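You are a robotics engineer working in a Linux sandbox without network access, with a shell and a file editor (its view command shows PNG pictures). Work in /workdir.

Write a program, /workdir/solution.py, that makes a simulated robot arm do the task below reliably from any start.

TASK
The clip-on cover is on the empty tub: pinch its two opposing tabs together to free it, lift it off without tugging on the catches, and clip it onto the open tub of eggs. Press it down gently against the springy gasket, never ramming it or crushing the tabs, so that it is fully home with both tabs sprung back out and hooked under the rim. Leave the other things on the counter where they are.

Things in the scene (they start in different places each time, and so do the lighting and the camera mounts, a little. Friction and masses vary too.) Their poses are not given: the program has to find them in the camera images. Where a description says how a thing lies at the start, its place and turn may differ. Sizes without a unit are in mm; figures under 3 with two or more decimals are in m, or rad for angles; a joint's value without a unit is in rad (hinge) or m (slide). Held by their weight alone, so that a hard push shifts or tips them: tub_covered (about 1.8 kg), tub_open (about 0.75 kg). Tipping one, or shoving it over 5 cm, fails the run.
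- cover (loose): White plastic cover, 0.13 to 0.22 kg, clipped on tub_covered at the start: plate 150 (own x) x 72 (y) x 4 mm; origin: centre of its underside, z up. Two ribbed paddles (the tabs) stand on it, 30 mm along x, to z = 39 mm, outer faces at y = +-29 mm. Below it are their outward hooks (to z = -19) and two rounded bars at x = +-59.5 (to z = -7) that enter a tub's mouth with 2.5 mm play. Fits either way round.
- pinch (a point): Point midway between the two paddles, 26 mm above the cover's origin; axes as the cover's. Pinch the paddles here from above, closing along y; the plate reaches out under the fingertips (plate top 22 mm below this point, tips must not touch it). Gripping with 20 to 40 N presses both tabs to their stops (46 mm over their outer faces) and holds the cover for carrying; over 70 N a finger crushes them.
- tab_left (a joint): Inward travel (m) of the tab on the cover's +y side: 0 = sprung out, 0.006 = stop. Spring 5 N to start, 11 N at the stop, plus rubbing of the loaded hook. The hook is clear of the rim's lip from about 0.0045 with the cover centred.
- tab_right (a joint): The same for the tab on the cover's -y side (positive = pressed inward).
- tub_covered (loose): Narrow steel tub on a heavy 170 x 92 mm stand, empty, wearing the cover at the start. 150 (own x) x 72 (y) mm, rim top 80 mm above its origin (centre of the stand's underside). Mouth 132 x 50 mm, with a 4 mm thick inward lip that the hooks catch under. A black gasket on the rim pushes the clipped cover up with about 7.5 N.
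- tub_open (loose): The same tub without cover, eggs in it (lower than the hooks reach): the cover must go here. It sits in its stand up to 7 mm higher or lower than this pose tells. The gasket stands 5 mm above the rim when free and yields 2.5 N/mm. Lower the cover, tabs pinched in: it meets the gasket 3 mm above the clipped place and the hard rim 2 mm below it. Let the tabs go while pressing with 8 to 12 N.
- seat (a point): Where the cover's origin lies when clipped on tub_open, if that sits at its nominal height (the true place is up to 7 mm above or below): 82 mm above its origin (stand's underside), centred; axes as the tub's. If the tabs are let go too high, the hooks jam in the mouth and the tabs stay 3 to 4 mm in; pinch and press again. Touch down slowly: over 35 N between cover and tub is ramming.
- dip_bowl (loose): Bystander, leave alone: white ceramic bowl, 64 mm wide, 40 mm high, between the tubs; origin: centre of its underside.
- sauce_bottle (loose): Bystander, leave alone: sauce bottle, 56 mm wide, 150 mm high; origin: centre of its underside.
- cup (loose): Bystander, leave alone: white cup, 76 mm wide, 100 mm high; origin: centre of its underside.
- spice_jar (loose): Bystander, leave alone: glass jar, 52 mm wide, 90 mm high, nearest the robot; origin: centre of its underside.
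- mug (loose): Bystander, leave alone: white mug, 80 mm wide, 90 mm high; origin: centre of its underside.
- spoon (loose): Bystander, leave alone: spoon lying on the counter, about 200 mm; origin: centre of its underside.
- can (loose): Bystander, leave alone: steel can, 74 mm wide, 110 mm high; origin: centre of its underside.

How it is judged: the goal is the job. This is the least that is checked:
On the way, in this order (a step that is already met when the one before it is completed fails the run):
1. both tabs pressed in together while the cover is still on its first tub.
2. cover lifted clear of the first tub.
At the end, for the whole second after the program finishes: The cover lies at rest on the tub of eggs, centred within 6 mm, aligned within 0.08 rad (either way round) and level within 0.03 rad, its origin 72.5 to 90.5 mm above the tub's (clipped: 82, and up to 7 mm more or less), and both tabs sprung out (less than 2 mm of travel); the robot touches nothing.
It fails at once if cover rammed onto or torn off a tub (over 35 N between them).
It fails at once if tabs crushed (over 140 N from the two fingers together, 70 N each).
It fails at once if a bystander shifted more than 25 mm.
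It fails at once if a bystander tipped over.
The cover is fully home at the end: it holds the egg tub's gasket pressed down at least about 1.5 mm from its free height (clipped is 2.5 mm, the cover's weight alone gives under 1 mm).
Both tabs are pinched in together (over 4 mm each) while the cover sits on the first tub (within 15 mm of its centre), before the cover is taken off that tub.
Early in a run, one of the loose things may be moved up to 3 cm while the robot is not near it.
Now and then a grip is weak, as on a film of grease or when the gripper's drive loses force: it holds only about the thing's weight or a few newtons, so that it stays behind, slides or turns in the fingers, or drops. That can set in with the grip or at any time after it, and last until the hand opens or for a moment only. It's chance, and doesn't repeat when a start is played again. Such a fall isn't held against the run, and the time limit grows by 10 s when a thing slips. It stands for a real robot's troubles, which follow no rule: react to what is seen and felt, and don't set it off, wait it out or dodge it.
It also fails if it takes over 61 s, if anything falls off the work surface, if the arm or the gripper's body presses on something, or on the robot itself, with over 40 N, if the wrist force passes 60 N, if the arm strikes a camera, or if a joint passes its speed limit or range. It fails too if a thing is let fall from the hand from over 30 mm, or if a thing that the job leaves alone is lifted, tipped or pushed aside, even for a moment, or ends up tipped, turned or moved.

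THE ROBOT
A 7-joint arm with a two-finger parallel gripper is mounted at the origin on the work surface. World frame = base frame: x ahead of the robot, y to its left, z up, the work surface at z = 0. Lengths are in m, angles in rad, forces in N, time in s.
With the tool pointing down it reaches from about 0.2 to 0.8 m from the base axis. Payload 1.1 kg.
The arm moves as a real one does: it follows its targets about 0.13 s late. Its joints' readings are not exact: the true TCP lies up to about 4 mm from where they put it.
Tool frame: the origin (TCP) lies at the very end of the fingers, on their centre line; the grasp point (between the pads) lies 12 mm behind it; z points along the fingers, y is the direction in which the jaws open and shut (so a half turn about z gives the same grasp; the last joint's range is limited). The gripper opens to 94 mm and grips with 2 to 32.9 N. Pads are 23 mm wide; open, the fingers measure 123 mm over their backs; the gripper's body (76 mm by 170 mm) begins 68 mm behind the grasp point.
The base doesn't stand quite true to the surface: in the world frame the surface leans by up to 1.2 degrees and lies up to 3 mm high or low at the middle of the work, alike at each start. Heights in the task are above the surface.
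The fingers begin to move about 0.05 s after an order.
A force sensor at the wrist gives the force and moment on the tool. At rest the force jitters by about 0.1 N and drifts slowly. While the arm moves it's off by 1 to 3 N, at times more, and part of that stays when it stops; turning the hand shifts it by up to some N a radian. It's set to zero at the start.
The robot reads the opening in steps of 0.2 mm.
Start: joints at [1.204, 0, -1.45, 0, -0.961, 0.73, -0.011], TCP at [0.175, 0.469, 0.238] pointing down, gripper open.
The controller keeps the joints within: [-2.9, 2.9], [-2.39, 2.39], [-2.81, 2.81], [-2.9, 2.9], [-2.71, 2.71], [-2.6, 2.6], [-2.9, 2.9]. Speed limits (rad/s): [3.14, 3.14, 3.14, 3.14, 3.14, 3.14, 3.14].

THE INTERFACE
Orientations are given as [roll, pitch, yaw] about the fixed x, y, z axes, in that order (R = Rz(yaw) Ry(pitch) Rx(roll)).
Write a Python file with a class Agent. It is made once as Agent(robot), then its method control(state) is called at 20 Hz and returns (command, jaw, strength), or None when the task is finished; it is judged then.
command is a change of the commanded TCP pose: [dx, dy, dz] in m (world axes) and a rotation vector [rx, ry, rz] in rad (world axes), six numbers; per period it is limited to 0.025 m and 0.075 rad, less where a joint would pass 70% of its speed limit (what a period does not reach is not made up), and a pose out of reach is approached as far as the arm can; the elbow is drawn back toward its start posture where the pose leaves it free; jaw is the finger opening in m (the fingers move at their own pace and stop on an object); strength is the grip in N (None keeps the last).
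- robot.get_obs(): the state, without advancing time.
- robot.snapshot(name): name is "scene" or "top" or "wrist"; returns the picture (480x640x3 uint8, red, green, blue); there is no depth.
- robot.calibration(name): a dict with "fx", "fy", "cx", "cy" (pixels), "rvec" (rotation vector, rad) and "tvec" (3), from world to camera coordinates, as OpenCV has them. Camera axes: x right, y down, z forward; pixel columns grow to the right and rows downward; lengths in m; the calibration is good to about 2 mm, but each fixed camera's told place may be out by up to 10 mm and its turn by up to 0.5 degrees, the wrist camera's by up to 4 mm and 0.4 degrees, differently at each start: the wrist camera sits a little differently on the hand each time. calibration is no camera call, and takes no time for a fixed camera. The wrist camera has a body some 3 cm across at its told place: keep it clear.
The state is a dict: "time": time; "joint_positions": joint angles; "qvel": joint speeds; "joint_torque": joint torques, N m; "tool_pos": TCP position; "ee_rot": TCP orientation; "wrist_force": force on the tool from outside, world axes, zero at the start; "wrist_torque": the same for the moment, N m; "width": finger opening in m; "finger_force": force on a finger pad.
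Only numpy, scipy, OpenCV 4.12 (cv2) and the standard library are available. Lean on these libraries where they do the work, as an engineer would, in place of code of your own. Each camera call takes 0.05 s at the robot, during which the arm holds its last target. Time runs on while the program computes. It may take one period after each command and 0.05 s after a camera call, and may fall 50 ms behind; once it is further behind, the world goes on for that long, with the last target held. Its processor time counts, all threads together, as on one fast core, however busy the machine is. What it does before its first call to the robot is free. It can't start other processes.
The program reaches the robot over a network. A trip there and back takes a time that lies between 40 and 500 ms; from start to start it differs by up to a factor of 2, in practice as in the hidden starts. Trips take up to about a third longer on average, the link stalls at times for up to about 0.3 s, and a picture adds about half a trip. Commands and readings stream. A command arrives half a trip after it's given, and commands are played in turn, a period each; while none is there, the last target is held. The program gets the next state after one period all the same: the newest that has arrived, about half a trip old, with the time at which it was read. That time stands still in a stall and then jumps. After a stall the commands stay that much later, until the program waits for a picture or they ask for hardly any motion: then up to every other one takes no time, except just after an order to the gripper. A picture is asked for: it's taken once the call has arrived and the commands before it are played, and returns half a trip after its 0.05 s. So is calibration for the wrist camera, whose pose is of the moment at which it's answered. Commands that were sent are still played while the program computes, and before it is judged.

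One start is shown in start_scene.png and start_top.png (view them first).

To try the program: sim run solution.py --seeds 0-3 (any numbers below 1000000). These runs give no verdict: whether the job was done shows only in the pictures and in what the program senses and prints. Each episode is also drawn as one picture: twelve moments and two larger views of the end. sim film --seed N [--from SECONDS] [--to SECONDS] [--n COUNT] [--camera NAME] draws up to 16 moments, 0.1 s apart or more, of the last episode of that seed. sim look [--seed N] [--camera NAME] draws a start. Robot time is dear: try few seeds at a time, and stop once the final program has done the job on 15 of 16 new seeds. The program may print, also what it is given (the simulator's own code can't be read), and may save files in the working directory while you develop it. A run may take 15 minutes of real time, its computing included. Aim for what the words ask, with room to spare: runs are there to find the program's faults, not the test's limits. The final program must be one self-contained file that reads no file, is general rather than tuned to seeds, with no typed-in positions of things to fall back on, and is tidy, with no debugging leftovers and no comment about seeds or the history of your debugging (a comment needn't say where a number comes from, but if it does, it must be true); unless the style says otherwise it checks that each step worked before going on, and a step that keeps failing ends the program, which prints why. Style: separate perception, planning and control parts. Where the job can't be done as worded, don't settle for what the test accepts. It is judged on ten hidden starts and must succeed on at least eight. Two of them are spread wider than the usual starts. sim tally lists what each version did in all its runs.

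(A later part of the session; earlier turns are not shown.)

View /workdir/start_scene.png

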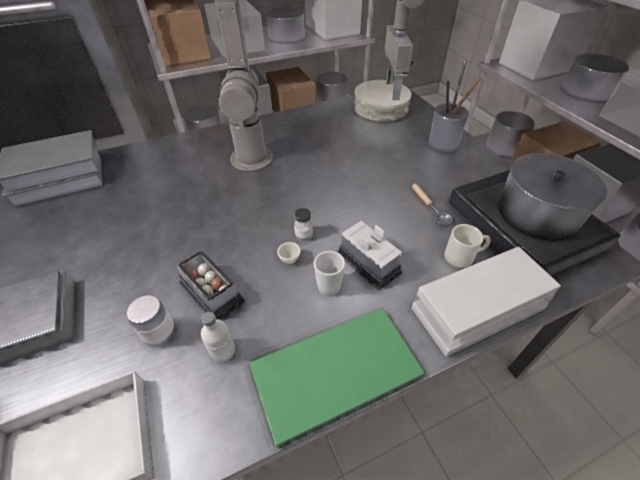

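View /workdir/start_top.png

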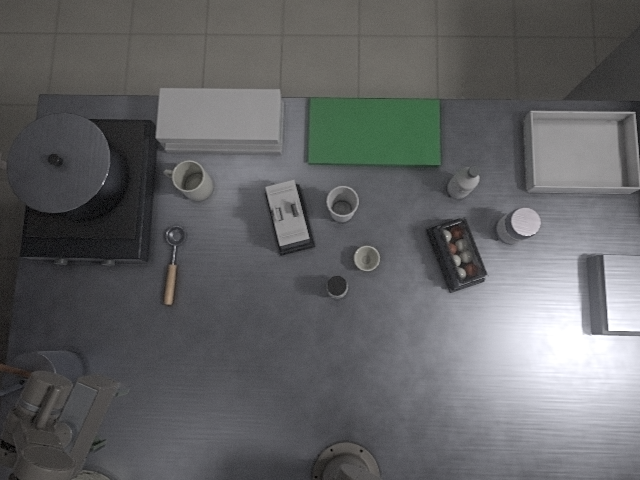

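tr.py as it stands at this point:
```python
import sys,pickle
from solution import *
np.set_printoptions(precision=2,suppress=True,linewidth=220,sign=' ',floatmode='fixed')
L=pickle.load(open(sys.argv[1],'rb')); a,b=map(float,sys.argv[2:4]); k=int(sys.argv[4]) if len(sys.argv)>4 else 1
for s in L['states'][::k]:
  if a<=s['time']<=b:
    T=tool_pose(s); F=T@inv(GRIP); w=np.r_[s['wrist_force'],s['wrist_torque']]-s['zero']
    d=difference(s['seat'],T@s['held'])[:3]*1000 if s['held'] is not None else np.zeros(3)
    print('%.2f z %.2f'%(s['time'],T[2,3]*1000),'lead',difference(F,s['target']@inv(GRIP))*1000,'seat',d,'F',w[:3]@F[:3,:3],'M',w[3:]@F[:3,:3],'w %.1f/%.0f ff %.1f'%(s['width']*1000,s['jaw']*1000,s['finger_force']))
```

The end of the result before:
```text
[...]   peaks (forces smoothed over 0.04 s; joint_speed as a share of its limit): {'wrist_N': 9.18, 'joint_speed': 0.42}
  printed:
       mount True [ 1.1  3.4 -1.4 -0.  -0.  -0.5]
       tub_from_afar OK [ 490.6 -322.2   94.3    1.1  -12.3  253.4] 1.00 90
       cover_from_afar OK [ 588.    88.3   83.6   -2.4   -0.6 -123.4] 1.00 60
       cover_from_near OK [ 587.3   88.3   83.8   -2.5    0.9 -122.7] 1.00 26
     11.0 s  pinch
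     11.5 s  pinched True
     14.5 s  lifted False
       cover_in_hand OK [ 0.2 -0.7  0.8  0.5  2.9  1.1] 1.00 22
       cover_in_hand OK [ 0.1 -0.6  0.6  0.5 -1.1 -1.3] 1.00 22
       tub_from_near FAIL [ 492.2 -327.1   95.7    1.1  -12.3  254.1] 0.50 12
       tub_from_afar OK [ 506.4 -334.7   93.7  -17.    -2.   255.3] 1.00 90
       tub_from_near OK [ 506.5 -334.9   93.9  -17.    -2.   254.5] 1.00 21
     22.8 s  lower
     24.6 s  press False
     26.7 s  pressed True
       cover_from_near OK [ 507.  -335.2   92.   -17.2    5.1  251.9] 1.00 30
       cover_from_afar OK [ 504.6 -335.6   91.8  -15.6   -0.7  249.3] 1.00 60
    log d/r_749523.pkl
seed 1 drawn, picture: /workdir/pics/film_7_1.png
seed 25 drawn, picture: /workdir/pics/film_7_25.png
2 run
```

```bash
cd /workdir; python3 tr.py d/r_663820.pkl 8.6 12.8 1; python3 tr.py d/r_663820.pkl 17.6 23 1
```

```bash
cd /workdir; python3 tr.py d/r_749523.pkl 10.8 14.6 2; python3 tr.py d/r_749523.pkl 22.6 28 2
```

View /workdir/pics/film_7_25.png

```text
8.62 z 138.75 lead [-0.07 -0.06 -0.24  0.63  0.93 -0.93] seat [ 0.00  0.00  0.00] F [-0.27  0.13  0.23] M [-0.00  0.01 -0.00] w 72.1/72 ff 0.0
8.68 z 138.75 lead [ 0.09  0.07 -0.25  0.94  0.57 -1.18] seat [ 0.00  0.00  0.00] F [-0.48  0.20  0.18] M [ 0.00  0.02 -0.00] w 72.1/72 ff 0.0
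8.72 z 138.74 lead [ 0.07  0.10 -0.24  1.06  0.58 -1.42] seat [ 0.00  0.00  0.00] F [-0.34  0.25  0.15] M [ 0.01  0.01  0.00] w 72.1/72 ff 0.0
8.77 z 138.75 lead [ 0.08  0.11 -0.25  1.03  0.56 -1.46] seat [ 0.00  0.00  0.00] F [-0.38  0.07  0.26] M [ 0.00  0.01 -0.01] w 72.1/72 ff 0.0
8.82 z 138.73 lead [ 0.09  0.11 -0.23  1.03  0.53 -1.54] seat [ 0.00  0.00  0.00] F [-0.58  0.14  0.31] M [ 0.01  0.01 -0.01] w 72.1/72 ff 0.0
8.88 z 138.75 lead [ 0.10  0.15 -3.25  1.12  0.54 -1.55] seat [ 0.00  0.00  0.00] F [-0.00  0.07 -0.00] M [ 0.00 -0.00  0.01] w 72.1/72 ff 0.0
8.93 z 138.75 lead [ 0.10  0.14 -6.25  1.12  0.46 -1.65] seat [ 0.00  0.00  0.00] F [-0.11  0.13 -0.07] M [ 0.01 -0.00  0.00] w 72.1/72 ff 0.0
8.97 z 138.74 lead [ 0.12  0.15 -9.24  1.10  0.45 -1.62] seat [ 0.00  0.00  0.00] F [-0.09  0.18 -0.17] M [ 0.01  0.00  0.01] w 72.1/72 ff 0.0
9.03 z 138.75 lead [  0.05   0.23 -12.24   1.35   0.70  -1.62] seat [ 0.00  0.00  0.00] F [-0.26  0.14 -0.22] M [ 0.02  0.01  0.01] w 72.1/72 ff 0.0
9.07 z 138.75 lead [ -0.61   0.83 -15.25   3.16   2.67  -1.70] seat [ 0.00  0.00  0.00] F [-0.09 -0.08 -0.20] M [ 0.00 -0.00 -0.00] w 72.1/72 ff 0.0
9.12 z 138.63 lead [ -1.41   1.59 -18.12   5.35   5.06  -1.68] seat [ 0.00  0.00  0.00] F [ 0.04 -0.10  0.68] M [-0.02 -0.02  0.01] w 72.1/72 ff 0.0
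9.18 z 137.02 lead [ -1.61   1.82 -18.23   6.05   5.70  -1.68] seat [ 0.00  0.00  0.00] F [ 0.41 -0.24  0.46] M [-0.01 -0.01  0.01] w 72.1/72 ff 0.0
9.22 z 133.66 lead [ -0.98   1.27 -17.88   4.53   3.98  -1.64] seat [ 0.00  0.00  0.00] F [ 0.78 -0.07  0.22] M [-0.01 -0.00  0.01] w 72.1/72 ff 0.0
9.28 z 129.53 lead [ -0.24   0.52 -16.75   2.47   1.78  -1.74] seat [ 0.00  0.00  0.00] F [-0.01  0.58 -0.49] M [ 0.00  0.00 -0.00] w 72.1/72 ff 0.0
9.32 z 125.50 lead [  0.12   0.22 -15.72   1.38   0.55  -1.74] seat [ 0.00  0.00  0.00] F [-0.05  0.31 -0.27] M [-0.00  0.00  0.00] w 72.1/72 ff 0.0
9.37 z 122.55 lead [  0.28   0.06 -15.77   0.76  -0.13  -1.76] seat [ 0.00  0.00  0.00] F [-0.10 -0.28 -0.26] M [-0.00 -0.00  0.01] w 72.1/72 ff 0.0
9.43 z 118.89 lead [  0.22   0.06 -15.11   0.62  -0.22  -1.76] seat [ 0.00  0.00  0.00] F [ 0.01  0.19 -0.47] M [-0.00  0.00  0.01] w 72.1/72 ff 0.0
9.47 z 115.81 lead [  0.15   0.14 -15.04   0.74  -0.15  -1.79] seat [ 0.00  0.00  0.00] F [ 0.05 -0.10 -0.32] M [-0.00 -0.00  0.01] w 72.1/72 ff 0.0
9.53 z 112.76 lead [  0.14   0.21 -14.26   0.82  -0.08  -1.75] seat [ 0.00  0.00  0.00] F [-0.08  0.27 -0.31] M [ 0.01 -0.00  0.00] w 72.1/72 ff 0.0
9.57 z 109.58 lead [  0.15   0.20 -11.08   0.73  -0.19  -1.78] seat [ 0.00  0.00  0.00] F [ 0.47  0.51  0.30] M [-0.00 -0.00  0.00] w 72.1/72 ff 0.0
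9.62 z 106.45 lead [ 0.18  0.19 -7.95  0.65 -0.28 -1.72] seat [ 0.00  0.00  0.00] F [ 0.01 -0.16  0.25] M [ 0.00 -0.00  0.01] w 72.1/72 ff 0.0
9.67 z 103.90 lead [ 0.18  0.13 -5.40  0.54 -0.35 -1.79] seat [ 0.00  0.00  0.00] F [ 0.40 -0.22 -0.30] M [ 0.00 -0.01  0.00] w 72.1/72 ff 0.0
9.72 z 101.20 lead [ 0.34  0.01 -2.69  0.15 -0.82 -1.76] seat [ 0.00  0.00  0.00] F [ 0.24  0.08 -0.35] M [-0.00  0.00  0.01] w 72.1/72 ff 0.0
9.78 z 99.32 lead [ 0.54 -0.18 -0.81 -0.44 -1.44 -1.75] seat [ 0.00  0.00  0.00] F [-0.35  0.23 -0.21] M [ 0.01  0.01  0.00] w 72.1/72 ff 0.0
9.88 z 98.83 lead [ 0.26  0.04 -0.32  0.24 -0.71 -1.79] seat [ 0.00  0.00  0.00] F [-0.19  0.06 -0.13] M [-0.01 -0.00 -0.00] w 72.1/72 ff 0.0
9.93 z 98.81 lead [ 0.20  0.06 -0.30  0.33 -0.54 -1.82] seat [ 0.00  0.00  0.00] F [-0.33  0.24 -0.21] M [ 0.00 -0.00  0.00] w 72.1/72 ff 0.0
9.98 z 98.84 lead [ 0.17  0.11 -0.33  0.47 -0.44 -1.80] seat [ 0.00  0.00  0.00] F [-0.23  0.28 -0.32] M [-0.01  0.00  0.01] w 72.1/72 ff 0.0
10.03 z 98.82 lead [ 0.18  0.17 -0.32  0.56 -0.37 -1.75] seat [ 0.00  0.00  0.00] F [-0.24  0.15 -0.32] M [ 0.00 -0.00  0.01] w 72.1/72 ff 0.0
10.08 z 98.79 lead [ 0.16  0.14 -0.29  0.52 -0.34 -1.77] seat [ 0.00  0.00  0.00] F [-0.14  0.05 -0.15] M [-0.00  0.01  0.00] w 72.1/72 ff 0.0
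10.13 z 98.82 lead [ 0.15  0.18 -0.32  0.64 -0.29 -1.76] seat [ 0.00  0.00  0.00] F [-0.10  0.04  0.02] M [-0.00 -0.00  0.00] w 72.1/36 ff 0.0
10.18 z 98.84 lead [ 0.10  0.20 -0.34  0.69 -0.19 -1.79] seat [ 0.00  0.00  0.00] F [ 0.07  0.07  0.03] M [-0.00 -0.00 -0.00] w 72.1/36 ff 0.0
10.23 z 98.83 lead [ 0.09  0.22 -0.33  0.74 -0.11 -1.78] seat [ 0.00  0.00  0.00] F [-0.02 -0.07  0.05] M [-0.01 -0.01 -0.00] w 72.1/36 ff 0.0
10.28 z 98.84 lead [ 0.06  0.22 -0.33  0.80 -0.07 -1.81] seat [ 0.00  0.00  0.00] F [ 0.11 -0.12 -0.12] M [-0.00 -0.00 -0.00] w 68.6/36 ff 0.0
10.33 z 98.81 lead [ 0.05  0.24 -0.31  0.82 -0.01 -1.74] seat [ 0.00  0.00  0.00] F [ 0.05 -0.03 -0.15] M [ 0.00 -0.01  0.00] w 60.8/36 ff 0.0
10.38 z 98.84 lead [ 0.07  0.32 -0.34  0.94  0.04 -1.68] seat [ 0.00  0.00  0.00] F [ 0.02 -0.54  1.53] M [ 0.03 -0.03 -0.01] w 51.7/36 ff 8.6
10.43 z 99.03 lead [ 0.04  0.24 -0.52  0.84  0.03 -1.73] seat [ 0.00  0.00  0.00] F [-1.14  1.79  6.25] M [ 0.38  0.21 -0.01] w 45.5/36 ff 29.6
10.47 z 98.98 lead [ 0.05  0.21 -0.48  0.80 -0.02 -1.77] seat [ 0.00  0.00  0.00] F [-0.80  1.50  5.32] M [ 0.32  0.19 -0.01] w 45.5/36 ff 29.9
10.53 z 98.99 lead [ 0.05  0.24 -0.48  0.82  0.01 -1.74] seat [ 0.00  0.00  0.00] F [-0.66  1.35  5.06] M [ 0.29  0.19 -0.02] w 45.5/36 ff 29.9
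10.58 z 98.95 lead [ 0.04  0.22 -0.44  0.79 -0.03 -1.73] seat [ 0.00  0.00  0.00] F [-0.56  1.28  5.02] M [ 0.27  0.16 -0.01] w 45.5/36 ff 29.9
10.63 z 98.94 lead [ 0.04  0.23  0.56  0.83  0.00 -1.75] seat [   1.90 -352.54   -4.56] F [-0.56  1.40  4.95] M [ 0.28  0.17 -0.02] w 45.5/36 ff 29.9
10.68 z 98.96 lead [ 0.06  0.21  1.55  0.78 -0.06 -1.76] seat [   1.87 -352.54   -4.54] F [-0.72  1.49  5.17] M [ 0.30  0.19 -0.02] w 45.5/36 ff 29.9
10.73 z 98.98 lead [ 0.02  0.23  2.52  0.85  0.04 -1.80] seat [   1.91 -352.54   -4.51] F [-0.66  1.41  5.18] M [ 0.29  0.19 -0.01] w 45.5/36 ff 29.9
10.78 z 99.00 lead [ 0.03  0.23  3.50  0.84  0.03 -1.75] seat [   1.91 -352.55   -4.50] F [-0.53  1.56  4.99] M [ 0.29  0.18 -0.02] w 45.5/36 ff 29.9
10.83 z 98.95 lead [ 0.04  0.22  4.56  0.81 -0.00 -1.77] seat [   1.89 -352.54   -4.55] F [-0.59  1.23  4.91] M [ 0.28  0.17 -0.02] w 45.5/36 ff 29.9
10.88 z 98.96 lead [ 0.03  0.22  5.54  0.81  0.01 -1.76] seat [   1.90 -352.54   -4.54] F [-0.48  1.25  5.16] M [ 0.29  0.18 -0.01] w 45.5/36 ff 29.9
10.93 z 98.98 lead [ 0.04  0.25  5.56  0.86  0.04 -1.76] seat [   1.90 -352.57   -4.52] F [-0.72  1.33  5.08] M [ 0.29  0.18 -0.02] w 45.5/36 ff 29.9
10.98 z 98.97 lead [ 0.04  0.23  5.57  0.83  0.03 -1.77] seat [   1.90 -352.55   -4.53] F [-0.46  1.25  5.06] M [ 0.26  0.16 -0.02] w 45.5/36 ff 29.9
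11.03 z 99.02 lead [ 0.07  0.19  5.56  0.71 -0.15 -1.79] seat [   1.86 -352.53   -4.48] F [ 0.65  0.28  5.10] M [ 0.06 -0.03 -0.02] w 45.5/36 ff 29.9
11.08 z 99.03 lead [ 0.09  0.21  5.56  0.69 -0.22 -1.76] seat [   1.84 -352.56   -4.46] F [ 1.01 -0.21  5.05] M [-0.06 -0.14 -0.01] w 45.5/36 ff 29.9
11.13 z 99.37 lead [ 0.10  0.21  5.56  0.44 -0.47 -1.76] seat [   1.84 -352.57   -4.12] F [ 1.01 -0.17  4.07] M [-0.05 -0.14 -0.02] w 45.3/36 ff 29.9
11.18 z 99.87 lead [ 0.08  0.18  5.56  0.14 -0.78 -1.78] seat [   1.85 -352.53   -3.63] F [ 1.32 -0.52  2.99] M [-0.11 -0.19 -0.02] w 45.3/36 ff 29.9
11.23 z 100.31 lead [ 0.10  0.16  5.56 -0.09 -0.99 -1.73] seat [   1.83 -352.52   -3.18] F [ 1.46 -0.96  1.91] M [-0.18 -0.26 -0.02] w 45.3/36 ff 29.9
11.28 z 100.71 lead [ 0.19  0.09  5.56 -0.44 -1.40 -1.80] seat [   1.73 -352.51   -2.79] F [ 1.45 -1.15  0.92] M [-0.20 -0.23 -0.01] w 45.3/36 ff 29.9
11.32 z 100.95 lead [ 0.50 -0.19  5.57 -1.35 -2.39 -1.80] seat [   1.33 -352.40   -2.53] F [ 1.19 -0.84  0.28] M [-0.21 -0.19  0.01] w 45.3/36 ff 29.9
11.38 z 101.26 lead [ 0.95 -0.59  5.57 -2.66 -3.81 -1.77] seat [   0.74 -352.26   -2.22] F [ 1.11 -0.65 -0.20] M [-0.13 -0.18 -0.01] w 45.3/36 ff 29.9
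11.43 z 101.52 lead [ 1.18 -0.78  5.57 -3.36 -4.56 -1.75] seat [   0.45 -352.19   -1.95] F [ 0.98 -0.53 -0.88] M [-0.10 -0.16 -0.01] w 45.3/36 ff 29.9
11.48 z 102.12 lead [ 1.37 -1.02  5.58 -3.94 -5.22 -1.80] seat [   0.17 -352.08   -1.34] F [ 0.63 -0.47 -1.51] M [-0.03 -0.05  0.00] w 45.3/36 ff 29.8
11.53 z 102.92 lead [ 1.53 -1.14  5.58 -4.07 -5.39 -1.79] seat [  -0.01 -352.05   -0.53] F [ 0.33 -0.49 -1.76] M [ 0.00  0.01  0.01] w 45.3/36 ff 29.8
11.58 z 103.89 lead [ 1.39 -0.95  5.57 -3.35 -4.67 -1.76] seat [   0.24 -352.15    0.42] F [ 0.52 -0.11 -1.80] M [-0.01 -0.00  0.00] w 45.3/36 ff 29.8
11.62 z 104.79 lead [ 1.10 -0.73  5.57 -2.50 -3.71 -1.77] seat [   0.62 -352.22    1.32] F [ 0.27 -0.31 -2.02] M [-0.01 -0.01 -0.01] w 45.3/36 ff 29.8
11.68 z 105.91 lead [ 0.83 -0.46  5.44 -1.60 -2.71 -1.79] seat [   1.02 -352.33    2.43] F [ 0.20 -0.49 -2.05] M [-0.01 -0.01  0.01] w 45.3/36 ff 29.8
11.73 z 107.22 lead [ 0.61 -0.29  5.13 -0.93 -1.97 -1.85] seat [   1.34 -352.39    3.73] F [ 0.39 -0.35 -2.11] M [-0.01 -0.01 -0.00] w 45.3/36 ff 29.8
11.78 z 108.40 lead [ 0.49 -0.15  4.95 -0.47 -1.47 -1.76] seat [   1.54 -352.45    4.91] F [ 0.45 -0.17 -2.18] M [-0.00 -0.01 -0.00] w 45.3/36 ff 29.8
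11.83 z 109.59 lead [ 0.35 -0.02  4.76 -0.05 -0.99 -1.75] seat [   1.75 -352.51    6.10] F [ 0.16 -0.30 -1.53] M [-0.01  0.00  0.00] w 45.3/36 ff 29.8
11.88 z 110.55 lead [ 0.30  0.03  4.80  0.15 -0.77 -1.75] seat [   1.85 -352.54    7.06] F [ 0.11 -0.24 -1.66] M [-0.01 -0.01  0.00] w 45.3/36 ff 29.8
11.93 z 111.90 lead [ 0.21  0.13  4.45  0.46 -0.46 -1.75] seat [   2.01 -352.58    8.40] F [ 0.44 -0.44 -1.64] M [-0.01 -0.01  0.00] w 45.3/36 ff 29.8
11.98 z 113.02 lead [ 0.15  0.17  4.33  0.62 -0.27 -1.78] seat [   2.11 -352.59    9.52] F [ 0.40 -0.63 -1.84] M [-0.01 -0.00 -0.01] w 45.3/36 ff 29.8
12.03 z 114.06 lead [ 0.13  0.18  4.29  0.68 -0.22 -1.74] seat [   2.16 -352.60   10.56] F [ 0.57 -0.54 -1.69] M [-0.01 -0.00  0.00] w 45.3/36 ff 29.8
12.08 z 115.10 lead [ 0.12  0.21  4.25  0.75 -0.14 -1.73] seat [   2.21 -352.62   11.59] F [ 0.49 -0.40 -2.00] M [ 0.00  0.01 -0.00] w 45.3/36 ff 29.8
12.12 z 115.97 lead [ 0.11  0.22  4.37  0.80 -0.08 -1.75] seat [   2.25 -352.63   12.47] F [ 0.59 -0.36 -1.93] M [-0.01 -0.00  0.00] w 45.3/36 ff 29.8
12.18 z 117.14 lead [ 0.08  0.20  4.21  0.78 -0.09 -1.78] seat [   2.29 -352.60   13.63] F [ 0.37 -0.15 -1.79] M [-0.01 -0.00  0.01] w 45.3/36 ff 29.8
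12.23 z 118.14 lead [ 0.13  0.23  4.21  0.78 -0.12 -1.71] seat [   2.28 -352.65   14.63] F [ 0.29  0.27 -1.66] M [-0.00 -0.00 -0.00] w 45.3/36 ff 29.8
12.28 z 119.01 lead [ 0.09  0.23  4.34  0.83 -0.07 -1.75] seat [   2.34 -352.63   15.50] F [ 0.38 -0.01 -1.80] M [-0.01 -0.00  0.00] w 45.3/36 ff 29.8
12.33 z 120.17 lead [ 0.07  0.25  4.18  0.88 -0.04 -1.74] seat [   2.40 -352.65   16.67] F [ 0.40 -0.49 -1.63] M [-0.00 -0.00 -0.00] w 45.3/36 ff 29.8
12.38 z 121.14 lead [ 0.11  0.23  4.21  0.80 -0.12 -1.72] seat [   2.38 -352.65   17.63] F [ 0.32 -0.27 -1.91] M [-0.00 -0.00  0.00] w 45.3/36 ff 29.8
12.43 z 122.18 lead [ 0.07  0.26  4.16  0.85  0.01 -1.68] seat [   2.45 -352.66   18.68] F [ 0.09 -0.37 -1.44] M [-0.00  0.00  0.00] w 45.3/36 ff 29.8
12.48 z 123.13 lead [ 0.10  0.22  4.21  0.80 -0.09 -1.74] seat [   2.43 -352.64   19.63] F [ 0.12  0.10 -1.41] M [-0.00 -0.00 -0.00] w 45.3/36 ff 29.8
12.53 z 124.16 lead [ 0.09  0.26  4.18  0.87 -0.05 -1.73] seat [   2.48 -352.68   20.66] F [ 0.22 -0.02 -1.40] M [ 0.00  0.01 -0.01] w 45.3/36 ff 29.8
12.57 z 125.00 lead [ 0.08  0.26  3.51  0.84 -0.03 -1.71] seat [   2.51 -352.67   21.49] F [ 0.42  0.12 -1.29] M [-0.00  0.00 -0.00] w 45.3/36 ff 29.8
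12.63 z 126.15 lead [ 0.09  0.25  2.36  0.82 -0.06 -1.69] seat [   2.52 -352.67   22.64] F [ 0.31  0.19 -1.20] M [ 0.00  0.01 -0.01] w 45.3/36 ff 29.8
12.68 z 127.15 lead [ 0.09  0.25  1.35  0.85 -0.08 -1.72] seat [   2.55 -352.67   23.65] F [ 0.28  0.12 -1.31] M [ 0.00 -0.00 -0.00] w 45.3/36 ff 29.8
12.73 z 128.11 lead [ 0.08  0.29  0.39  0.89  0.02 -1.68] seat [   2.59 -352.70   24.61] F [ 0.11 -0.03 -1.18] M [-0.01  0.00 -0.01] w 45.3/36 ff 29.8
17.61 z 127.52 lead [-0.97  0.55 -1.80 -0.75  3.23  2.28] seat [ 0.94 -0.55 26.81] F [-0.36  0.38 -1.57] M [ 0.00  0.03 -0.00] w 45.3/36 ff 29.8
17.66 z 127.51 lead [-0.83  0.20 -1.80 -1.61  2.91  2.33] seat [ 0.81 -0.20 26.80] F [-0.34  0.33 -1.83] M [ 0.01  0.03 -0.01] w 45.3/36 ff 29.8
17.71 z 127.53 lead [-0.81  0.06 -1.82 -1.99  2.87  2.35] seat [ 0.79 -0.06 26.83] F [-0.18  0.40 -1.89] M [ 0.01  0.03 -0.00] w 45.3/36 ff 29.8
17.76 z 127.50 lead [-0.79  0.03 -1.79 -2.07  2.79  2.41] seat [ 0.77 -0.03 26.79] F [-0.10  0.43 -1.77] M [ 0.01  0.03 -0.00] w 45.3/36 ff 29.8
17.80 z 127.54 lead [-0.79  0.02 -1.83 -2.12  2.80  2.41] seat [ 0.77 -0.01 26.84] F [-0.31  0.41 -1.79] M [ 0.01  0.03 -0.00] w 45.3/36 ff 29.8
17.86 z 127.53 lead [-0.77 -0.03 -1.81 -2.25  2.73  2.44] seat [  0.75   0.03  26.82] F [-0.04  0.51 -1.70] M [ 0.01  0.03 -0.01] w 45.3/36 ff 29.8
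17.91 z 127.51 lead [-0.92 -0.08 -2.39 -2.43  3.19  2.44] seat [  0.89   0.08  26.80] F [ 0.15  0.00  0.03] M [ 0.00 -0.01  0.00] w 45.3/36 ff 29.8
17.95 z 127.54 lead [-0.95 -0.18 -3.02 -2.59  3.30  2.39] seat [  0.91   0.17  26.83] F [-0.13 -0.01  0.03] M [-0.01  0.01 -0.00] w 45.3/36 ff 29.8
18.01 z 127.49 lead [-0.93 -0.17 -3.57 -2.62  3.20  2.45] seat [  0.88   0.17  26.78] F [-0.08 -0.02  0.04] M [ 0.00  0.01  0.00] w 45.3/36 ff 29.8
18.06 z 127.52 lead [-0.94 -0.21 -4.20 -2.68  3.20  2.38] seat [  0.88   0.21  26.81] F [ 0.06 -0.00  0.05] M [-0.00  0.00  0.00] w 45.3/36 ff 29.8
18.11 z 127.53 lead [-1.01 -0.23 -4.81 -2.78  3.45  2.43] seat [  0.95   0.23  26.82] F [-0.14 -0.08  0.02] M [-0.01  0.03  0.01] w 45.3/36 ff 29.8
18.16 z 127.52 lead [-1.34 -0.33 -5.39 -3.09  4.39  2.27] seat [  1.26   0.32  26.81] F [ 0.09 -0.31  0.14] M [ 0.00  0.00  0.00] w 45.3/36 ff 29.8
18.20 z 127.50 lead [-1.44 -0.38 -5.39 -3.22  4.77  1.98] seat [  1.37   0.37  26.78] F [ 0.10 -0.29  0.20] M [-0.00  0.01 -0.00] w 45.3/36 ff 29.8
18.25 z 127.54 lead [-1.70 -0.46 -5.42 -3.49  5.55  1.92] seat [  1.62   0.45  26.82] F [ 0.18 -0.43  0.27] M [-0.00  0.01  0.00] w 45.3/36 ff 29.8
18.31 z 127.53 lead [-1.92 -0.53 -5.40 -3.72  6.27  1.84] seat [  1.83   0.52  26.81] F [ 0.17 -0.55  0.09] M [-0.01  0.00  0.01] w 45.3/36 ff 29.8
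18.36 z 127.21 lead [-1.76 -0.89 -5.38 -3.80  6.37  1.26] seat [  1.67   0.88  26.49] F [ 0.09 -0.31  0.29] M [-0.00  0.01  0.01] w 45.3/36 ff 29.8
18.40 z 126.43 lead [-1.22 -1.14 -5.21 -3.43  5.17  0.56] seat [  1.14   1.13  25.72] F [ 0.33 -0.37  0.09] M [ 0.00  0.01  0.00] w 45.3/36 ff 29.8
18.46 z 125.13 lead [-0.45 -1.29 -4.54 -2.80  3.15 -0.09] seat [  0.39   1.28  24.44] F [-0.22 -0.54  0.08] M [-0.00  0.01  0.01] w 45.3/36 ff 29.8
18.51 z 124.14 lead [ 0.06 -1.35 -4.16 -2.34  1.68 -0.40] seat [-0.12  1.34 23.45] F [-0.28 -0.28  0.01] M [ 0.00  0.01  0.00] w 45.3/36 ff 29.8
18.55 z 123.41 lead [ 0.37 -1.38 -4.04 -2.09  0.77 -0.62] seat [-0.42  1.37 22.73] F [-0.11 -0.25  0.19] M [ 0.00  0.01  0.00] w 45.3/36 ff 29.8
18.61 z 122.46 lead [ 0.68 -1.31 -3.70 -1.70 -0.19 -0.72] seat [-0.72  1.31 21.79] F [ 0.18 -0.07 -0.05] M [-0.01  0.00  0.00] w 45.3/36 ff 29.8
18.66 z 121.62 lead [ 0.97 -1.27 -3.46 -1.49 -1.00 -0.77] seat [-1.00  1.26 20.95] F [ 0.29 -0.41  0.04] M [ 0.00  0.01  0.01] w 45.3/36 ff 29.8
18.71 z 120.79 lead [ 1.21 -1.16 -3.24 -1.21 -1.75 -0.76] seat [-1.24  1.15 20.12] F [ 0.27 -0.68 -0.00] M [-0.00  0.00  0.00] w 45.3/36 ff 29.8
18.76 z 120.02 lead [ 1.43 -1.11 -3.08 -1.05 -2.35 -0.81] seat [-1.46  1.10 19.36] F [ 0.17 -0.57  0.04] M [-0.01  0.01  0.01] w 45.3/36 ff 29.8
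18.81 z 119.34 lead [ 1.31 -1.16 -3.00 -1.11 -2.11 -0.85] seat [-1.34  1.15 18.68] F [ 0.33 -0.34 -0.12] M [-0.00  0.00  0.00] w 45.3/36 ff 29.8
18.86 z 118.75 lead [ 1.09 -1.23 -3.00 -1.28 -1.56 -0.88] seat [-1.11  1.22 18.08] F [ 0.26 -0.45  0.20] M [-0.01 -0.00  0.00] w 45.3/36 ff 29.8
18.90 z 118.23 lead [ 1.03 -1.26 -3.07 -1.31 -1.45 -0.88] seat [-1.06  1.26 17.56] F [ 0.28 -0.63  0.28] M [-0.00 -0.00  0.00] w 45.3/36 ff 29.8
18.96 z 117.50 lead [ 0.96 -1.27 -2.95 -1.38 -1.32 -0.81] seat [-0.99  1.26 16.83] F [ 0.40 -0.65  0.02] M [-0.01  0.01  0.01] w 45.3/36 ff 29.8
19.00 z 117.00 lead [ 0.95 -1.31 -3.05 -1.38 -1.28 -0.91] seat [-0.98  1.30 16.33] F [ 0.20 -0.50 -0.02] M [-0.01 -0.01  0.01] w 45.3/36 ff 29.8
19.06 z 116.31 lead [ 0.93 -1.35 -2.96 -1.46 -1.18 -0.90] seat [-0.97  1.34 15.64] F [ 0.11 -0.61 -0.13] M [-0.01  0.00  0.00] w 45.3/36 ff 29.8
19.10 z 115.80 lead [ 0.87 -1.33 -3.05 -1.44 -1.05 -0.92] seat [-0.90  1.32 15.13] F [ 0.21 -0.40 -0.08] M [-0.00  0.00  0.01] w 45.3/36 ff 29.8
19.16 z 115.10 lead [ 0.84 -1.34 -2.95 -1.46 -0.98 -0.88] seat [-0.88  1.34 14.43] F [-0.06 -0.72 -0.00] M [ 0.00  0.01  0.01] w 45.3/36 ff 29.8
19.21 z 114.49 lead [ 0.86 -1.37 -2.94 -1.49 -1.02 -0.87] seat [-0.89  1.37 13.82] F [ 0.06 -0.53  0.08] M [-0.00  0.00  0.00] w 45.3/36 ff 29.8
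19.26 z 113.91 lead [ 0.83 -1.38 -2.96 -1.51 -0.92 -0.96] seat [-0.86  1.37 13.24] F [ 0.32 -0.72  0.01] M [-0.01  0.00  0.01] w 45.3/36 ff 29.8
19.30 z 113.40 lead [ 0.85 -1.37 -3.04 -1.48 -0.98 -0.95] seat [-0.88  1.36 12.72] F [ 0.24 -0.48 -0.14] M [-0.00 -0.00  0.00] w 45.3/36 ff 29.8
19.36 z 112.70 lead [ 0.81 -1.40 -2.94 -1.55 -0.90 -0.96] seat [-0.84  1.39 12.02] F [ 0.37 -0.31 -0.14] M [-0.00 -0.00 -0.00] w 45.3/36 ff 29.8
19.41 z 112.11 lead [ 0.82 -1.41 -2.95 -1.54 -0.89 -0.99] seat [-0.85  1.40 11.43] F [ 0.45 -0.48 -0.07] M [-0.01 -0.00  0.00] w 45.3/36 ff 29.8
19.46 z 111.50 lead [ 0.82 -1.39 -2.94 -1.52 -0.89 -0.95] seat [-0.85  1.38 10.82] F [ 0.47 -0.56  0.01] M [-0.01 -0.00  0.01] w 45.3/36 ff 29.8
19.51 z 110.92 lead [ 0.80 -1.41 -2.96 -1.55 -0.86 -1.01] seat [-0.83  1.41 10.24] F [ 0.32 -0.42  0.05] M [-0.01  0.00  0.01] w 45.3/36 ff 29.8
19.56 z 110.30 lead [ 0.82 -1.43 -2.95 -1.56 -0.88 -0.98] seat [-0.85  1.43  9.63] F [ 0.25 -0.55 -0.10] M [-0.01 -0.01  0.01] w 45.3/36 ff 29.8
19.61 z 109.69 lead [ 0.81 -1.45 -2.93 -1.57 -0.86 -1.05] seat [-0.84  1.44  9.02] F [ 0.04 -0.47  0.07] M [-0.00  0.00  0.01] w 45.3/36 ff 29.8
19.66 z 109.09 lead [ 0.80 -1.43 -2.93 -1.56 -0.86 -1.01] seat [-0.84  1.42  8.41] F [-0.24 -0.47  0.22] M [ 0.00  0.00  0.00] w 45.3/36 ff 29.8
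19.71 z 108.48 lead [ 0.83 -1.45 -2.92 -1.57 -0.90 -1.05] seat [-0.87  1.44  7.80] F [-0.18 -0.63  0.13] M [-0.00  0.01 -0.00] w 45.3/36 ff 29.8
19.76 z 107.91 lead [ 0.82 -1.47 -2.96 -1.57 -0.86 -1.06] seat [-0.85  1.46  7.24] F [ 0.05 -0.48  0.00] M [-0.01 -0.00  0.01] w 45.3/36 ff 29.8
19.81 z 107.30 lead [ 0.81 -1.45 -2.63 -1.55 -0.87 -1.05] seat [-0.85  1.44  6.63] F [ 0.16 -0.79  0.01] M [-0.00 -0.00 -0.00] w 45.3/36 ff 29.8
19.86 z 106.72 lead [ 0.81 -1.46 -2.45 -1.58 -0.83 -1.07] seat [-0.84  1.45  6.04] F [ 0.07 -0.61 -0.17] M [-0.01 -0.01  0.01] w 45.3/36 ff 29.8
19.91 z 106.08 lead [ 0.82 -1.47 -2.21 -1.59 -0.85 -1.08] seat [-0.84  1.47  5.41] F [ 0.14 -0.51 -0.10] M [-0.01  0.00  0.01] w 45.3/36 ff 29.8
19.96 z 105.51 lead [ 0.85 -1.47 -2.04 -1.55 -0.91 -1.09] seat [-0.87  1.46  4.83] F [ 0.01 -0.35  0.06] M [-0.01 -0.00  0.01] w 45.3/36 ff 29.8
20.01 z 105.05 lead [ 0.84 -1.46 -1.98 -1.53 -0.92 -1.13] seat [-0.87  1.45  4.38] F [ 0.04 -0.39 -0.12] M [-0.00  0.01  0.00] w 45.3/36 ff 29.8
20.06 z 104.61 lead [ 0.84 -1.45 -1.94 -1.52 -0.94 -1.10] seat [-0.87  1.44  3.93] F [-0.33 -0.34  0.05] M [-0.00  0.01  0.01] w 45.3/36 ff 29.8
20.11 z 104.20 lead [ 0.85 -1.44 -1.93 -1.51 -0.94 -1.09] seat [-0.87  1.43  3.53] F [-0.01 -0.33 -0.15] M [-0.01 -0.01  0.00] w 45.3/36 ff 29.8
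20.16 z 103.89 lead [ 0.81 -1.52 -2.02 -1.60 -0.76 -1.15] seat [-0.83  1.52  3.21] F [-0.04 -0.14  0.00] M [-0.01  0.00  0.00] w 45.3/36 ff 29.8
20.20 z 103.58 lead [ 0.80 -1.48 -2.11 -1.56 -0.76 -1.14] seat [-0.82  1.47  2.90] F [ 0.00 -0.19  0.59] M [-0.00  0.03  0.01] w 45.3/36 ff 29.8
20.25 z 103.24 lead [ 0.78 -1.48 -2.17 -1.59 -0.75 -1.10] seat [-0.81  1.47  2.56] F [ 0.07 -0.46  0.76] M [ 0.00  0.06  0.01] w 45.3/36 ff 29.8
20.31 z 102.94 lead [ 0.74 -1.52 -2.27 -1.66 -0.64 -1.14] seat [-0.77  1.51  2.27] F [-0.09 -0.49  1.06] M [ 0.00  0.11  0.01] w 45.3/36 ff 29.8
20.35 z 102.67 lead [ 0.76 -1.51 -2.40 -1.62 -0.66 -1.16] seat [-0.79  1.50  1.99] F [-0.03 -0.54  1.47] M [-0.00  0.14  0.02] w 45.3/36 ff 29.8
20.40 z 102.37 lead [ 0.72 -1.53 -2.49 -1.68 -0.56 -1.18] seat [-0.75  1.52  1.69] F [-0.24 -0.62  1.89] M [ 0.01  0.19  0.02] w 45.3/36 ff 29.8
20.46 z 102.01 lead [ 0.71 -1.55 -2.51 -1.70 -0.50 -1.24] seat [-0.74  1.55  1.34] F [ 0.02 -0.58  2.38] M [-0.00  0.23  0.03] w 45.3/36 ff 29.8
20.51 z 101.68 lead [ 0.66 -1.52 -2.52 -1.71 -0.39 -1.18] seat [-0.70  1.52  1.00] F [ 0.04 -0.63  3.08] M [-0.00  0.28  0.02] w 45.3/36 ff 29.8
20.56 z 101.33 lead [ 0.67 -1.55 -2.49 -1.72 -0.38 -1.22] seat [-0.70  1.54  0.65] F [-0.18 -1.00  3.63] M [-0.00  0.32  0.03] w 45.3/36 ff 29.8
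20.61 z 100.98 lead [ 0.60 -1.59 -2.44 -1.80 -0.17 -1.23] seat [-0.63  1.58  0.30] F [-0.12 -1.06  3.89] M [-0.01  0.32  0.03] w 45.3/36 ff 29.9
20.66 z 100.59 lead [ 0.56 -1.60 -2.34 -1.83 -0.08 -1.19] seat [-0.59  1.59 -0.09] F [ 0.04 -1.35  4.44] M [-0.04  0.33  0.03] w 45.3/36 ff 29.9
20.71 z 100.23 lead [ 0.53 -1.59 -2.23 -1.81  0.01 -1.20] seat [-0.56  1.58 -0.45] F [ 0.13 -1.29  5.07] M [-0.07  0.35  0.02] w 45.3/36 ff 29.9
20.75 z 99.98 lead [ 0.54 -1.59 -2.21 -1.82 -0.01 -1.22] seat [-0.57  1.58 -0.70] F [-0.11 -1.56  5.57] M [-0.09  0.37  0.02] w 45.3/36 ff 29.9
20.81 z 99.67 lead [ 0.55 -1.60 -2.09 -1.81 -0.03 -1.21] seat [-0.58  1.59 -1.01] F [-0.24 -1.84  6.47] M [-0.14  0.41  0.01] w 45.3/36 ff 29.9
20.86 z 99.43 lead [ 0.51 -1.57 -2.03 -1.83  0.05 -1.18] seat [-0.54  1.57 -1.25] F [-0.37 -1.98  6.74] M [-0.16  0.43  0.02] w 45.3/36 ff 29.9
20.90 z 99.24 lead [ 0.52 -1.59 -1.99 -1.80  0.06 -1.24] seat [-0.55  1.58 -1.44] F [-0.43 -2.20  7.16] M [-0.18  0.44  0.02] w 45.3/36 ff 29.9
20.96 z 99.04 lead [ 0.51 -1.58 -1.93 -1.83  0.09 -1.19] seat [-0.54  1.57 -1.64] F [-0.59 -1.83  7.69] M [-0.19  0.46  0.01] w 45.3/36 ff 29.9
21.01 z 98.90 lead [ 0.50 -1.57 -1.91 -1.82  0.07 -1.14] seat [-0.53  1.56 -1.78] F [-0.66 -1.87  8.08] M [-0.20  0.49  0.01] w 45.5/36 ff 29.9
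21.06 z 98.78 lead [ 0.54 -1.59 -1.89 -1.80  0.04 -1.23] seat [-0.57  1.58 -1.90] F [-0.76 -2.02  8.50] M [-0.21  0.50  0.01] w 45.5/36 ff 29.9
21.11 z 98.72 lead [ 0.51 -1.59 -1.92 -1.84  0.11 -1.16] seat [-0.53  1.58 -1.96] F [-0.81 -2.17  8.57] M [-0.21  0.51  0.00] w 45.5/36 ff 29.9
21.16 z 98.65 lead [ 0.51 -1.59 -1.94 -1.81  0.14 -1.20] seat [-0.53  1.58 -2.04] F [-0.79 -2.16  8.72] M [-0.23  0.53  0.01] w 45.5/36 ff 29.9
21.21 z 98.57 lead [ 0.52 -1.61 -1.94 -1.85  0.12 -1.26] seat [-0.55  1.59 -2.11] F [-0.81 -2.19  8.99] M [-0.24  0.54  0.01] w 45.5/36 ff 29.9
21.26 z 98.50 lead [ 0.50 -1.59 -1.95 -1.85  0.16 -1.20] seat [-0.53  1.57 -2.18] F [-0.85 -2.14  9.01] M [-0.24  0.55  0.01] w 45.5/36 ff 29.9
21.31 z 98.46 lead [ 0.51 -1.61 -1.97 -1.83  0.15 -1.17] seat [-0.54  1.58 -2.22] F [-0.93 -2.24  9.27] M [-0.24  0.56  0.01] w 45.5/36 ff 29.9
21.35 z 98.41 lead [ 0.50 -1.61 -1.99 -1.84  0.21 -1.22] seat [-0.53  1.59 -2.27] F [-1.06 -2.12  9.27] M [-0.25  0.57  0.00] w 45.5/36 ff 29.9
21.41 z 98.35 lead [ 0.51 -1.62 -1.99 -1.85  0.18 -1.21] seat [-0.53  1.59 -2.33] F [-0.98 -2.19  9.36] M [-0.25  0.57  0.01] w 45.5/36 ff 29.9
21.46 z 98.29 lead [ 0.51 -1.63 -1.98 -1.85  0.20 -1.22] seat [-0.54  1.60 -2.39] F [-1.20 -2.13  9.68] M [-0.26  0.59  0.01] w 45.5/36 ff 29.9
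21.51 z 98.26 lead [ 0.50 -1.63 -2.00 -1.88  0.22 -1.20] seat [-0.53  1.59 -2.42] F [-1.16 -2.29  9.62] M [-0.26  0.59  0.01] w 45.5/36 ff 29.9
21.56 z 98.25 lead [ 0.50 -1.64 -2.02 -1.89  0.22 -1.20] seat [-0.53  1.60 -2.43] F [-1.10 -2.23  9.83] M [-0.27  0.60 -0.00] w 45.5/36 ff 29.9
21.61 z 98.20 lead [ 0.50 -1.64 -2.00 -1.85  0.20 -1.22] seat [-0.53  1.59 -2.49] F [-1.23 -2.31 10.07] M [-0.27  0.59  0.00] w 45.5/36 ff 29.9
21.66 z 98.17 lead [ 0.50 -1.65 -2.01 -1.87  0.27 -1.22] seat [-0.52  1.61 -2.51] F [-1.20 -2.21  9.95] M [-0.27  0.60  0.00] w 45.5/36 ff 29.9
21.71 z 98.18 lead [ 0.46 -1.65 -2.01 -1.88  0.37 -1.24] seat [-0.49  1.60 -2.50] F [-1.28 -2.27 10.10] M [-0.27  0.60  0.01] w 45.5/46 ff 29.9
21.76 z 98.11 lead [ 0.52 -1.64 -1.95 -1.87  0.20 -1.21] seat [-0.55  1.60 -2.57] F [-1.30 -2.17 10.22] M [-0.27  0.61  0.01] w 45.5/47 ff 29.9
21.81 z 98.09 lead [ 0.50 -1.63 -1.93 -1.87  0.27 -1.16] seat [-0.53  1.59 -2.59] F [-1.19 -2.43 10.24] M [-0.28  0.63 -0.00] w 45.5/48 ff 29.9
21.86 z 98.09 lead [ 0.49 -1.64 -1.93 -1.86  0.30 -1.20] seat [-0.52  1.59 -2.59] F [-1.33 -2.13 10.32] M [-0.28  0.62  0.01] w 45.5/49 ff 29.9
21.91 z 98.04 lead [ 0.36 -1.68 -1.88 -2.04  0.69 -1.12] seat [-0.39  1.64 -2.64] F [-1.87 -1.80  9.63] M [-0.21  0.46 -0.02] w 46.2/50 ff 11.4
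21.96 z 98.00 lead [ 0.35 -1.73 -1.83 -2.11  0.76 -1.19] seat [-0.38  1.69 -2.69] F [-2.01 -0.93  9.58] M [-0.06  0.49 -0.02] w 47.0/51 ff 10.5
22.00 z 98.01 lead [ 0.34 -1.73 -1.84 -2.12  0.79 -1.17] seat [-0.37  1.68 -2.68] F [-1.86 -0.93  9.70] M [-0.06  0.45 -0.01] w 48.0/52 ff 10.1
22.06 z 97.99 lead [ 0.34 -1.74 -1.82 -2.12  0.79 -1.17] seat [-0.37  1.69 -2.69] F [-1.99 -0.86  9.48] M [-0.06  0.44 -0.01] w 49.0/53 ff 9.5
22.11 z 97.98 lead [ 0.34 -1.75 -1.81 -2.12  0.78 -1.24] seat [-0.36  1.70 -2.70] F [-1.84 -0.78  9.50] M [-0.07  0.45 -0.01] w 49.9/54 ff 9.0
22.16 z 98.00 lead [ 0.35 -1.76 -1.83 -2.16  0.75 -1.20] seat [-0.38  1.71 -2.69] F [-1.78 -0.82  9.55] M [-0.08  0.43 -0.02] w 50.9/55 ff 8.5
22.20 z 98.01 lead [ 0.33 -1.76 -1.84 -2.14  0.83 -1.19] seat [-0.36  1.71 -2.68] F [-1.76 -0.94  9.70] M [-0.08  0.41 -0.02] w 51.9/56 ff 8.1
22.26 z 98.00 lead [ 0.32 -1.76 -1.83 -2.13  0.84 -1.21] seat [-0.35  1.71 -2.68] F [-1.64 -0.71  9.46] M [-0.09  0.40 -0.01] w 52.9/57 ff 7.6
22.31 z 97.99 lead [ 0.33 -1.75 -1.82 -2.14  0.82 -1.18] seat [-0.36  1.70 -2.70] F [-1.68 -0.89  9.39] M [-0.10  0.40 -0.02] w 53.9/58 ff 7.1
22.35 z 98.01 lead [ 0.32 -1.74 -1.84 -2.13  0.81 -1.19] seat [-0.35  1.69 -2.67] F [-1.59 -0.92  9.63] M [-0.10  0.38 -0.01] w 54.9/59 ff 6.6
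22.41 z 97.98 lead [ 0.35 -1.73 -1.81 -2.08  0.77 -1.19] seat [-0.37  1.69 -2.70] F [-1.69 -0.80  9.41] M [-0.12  0.37 -0.02] w 55.8/60 ff 6.1
22.46 z 98.01 lead [ 0.28 -1.75 -1.84 -2.17  1.01 -1.18] seat [-0.31  1.70 -2.67] F [-2.00 -1.01  9.46] M [-0.13  0.45 -0.02] w 56.8/72 ff 5.6
22.51 z 98.00 lead [ 0.28 -1.74 -1.83 -2.08  1.01 -1.25] seat [-0.31  1.69 -2.68] F [-1.89 -2.06  9.34] M [-0.39  0.35 -0.02] w 57.8/72 ff 4.4
22.56 z 97.60 lead [ 0.03 -1.90 -1.43 -2.46  1.83 -1.34] seat [-0.06  1.85 -3.09] F [ 0.10 -0.74  2.46] M [-0.13  0.04 -0.00] w 58.8/72 ff 0.4
22.61 z 96.56 lead [ 0.14 -1.85 -0.38 -2.37  1.43 -1.27] seat [-0.16  1.81 -4.13] F [ 0.14  0.03  1.81] M [ 0.01 -0.01  0.01] w 61.5/72 ff 0.0
22.66 z 95.63 lead [ 0.68 -1.66  0.53 -1.81 -0.18 -1.32] seat [-0.69  1.62 -5.05] F [ 0.04 -0.39  1.79] M [-0.00  0.01 -0.00] w 67.9/72 ff 0.0
22.71 z 95.19 lead [ 0.88 -1.59  3.23 -1.55 -0.38 -1.53] seat [-0.88  1.55 -5.48] F [ 0.13 -0.28  1.54] M [-0.01  0.00  0.00] w 70.6/72 ff 0.0
22.75 z 95.08 lead [ 0.91 -1.54  9.26 -1.35  0.62 -2.18] seat [-0.92  1.51 -5.60] F [ 0.24 -0.25  1.67] M [-0.01 -0.01 -0.01] w 71.3/72 ff 0.0
22.80 z 95.05 lead [ 0.92 -1.52 17.46 -1.13  2.22 -3.15] seat [-0.93  1.52 -5.62] F [ 0.12 -0.10  1.73] M [-0.00 -0.00  0.00] w 71.8/72 ff 0.0
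22.86 z 95.05 lead [ 0.91 -1.52 26.54 -0.96  4.06 -4.20] seat [-0.93  1.55 -5.63] F [ 0.26 -0.07  1.93] M [-0.00 -0.01 -0.01] w 71.8/72 ff 0.0
22.91 z 95.05 lead [ 1.04 -1.45 35.16 -0.61  5.27 -5.18] seat [-1.08  1.49 -5.62] F [ 0.94  0.11  1.79] M [ 0.01 -0.06 -0.01] w 72.1/72 ff 0.0
22.95 z 95.07 lead [ 2.28 -1.01 41.91  1.08  1.88 -5.97] seat [-2.53  1.00 -5.57] F [ 0.09  0.03  1.63] M [-0.01  0.03 -0.00] w 72.1/72 ff 0.0
```

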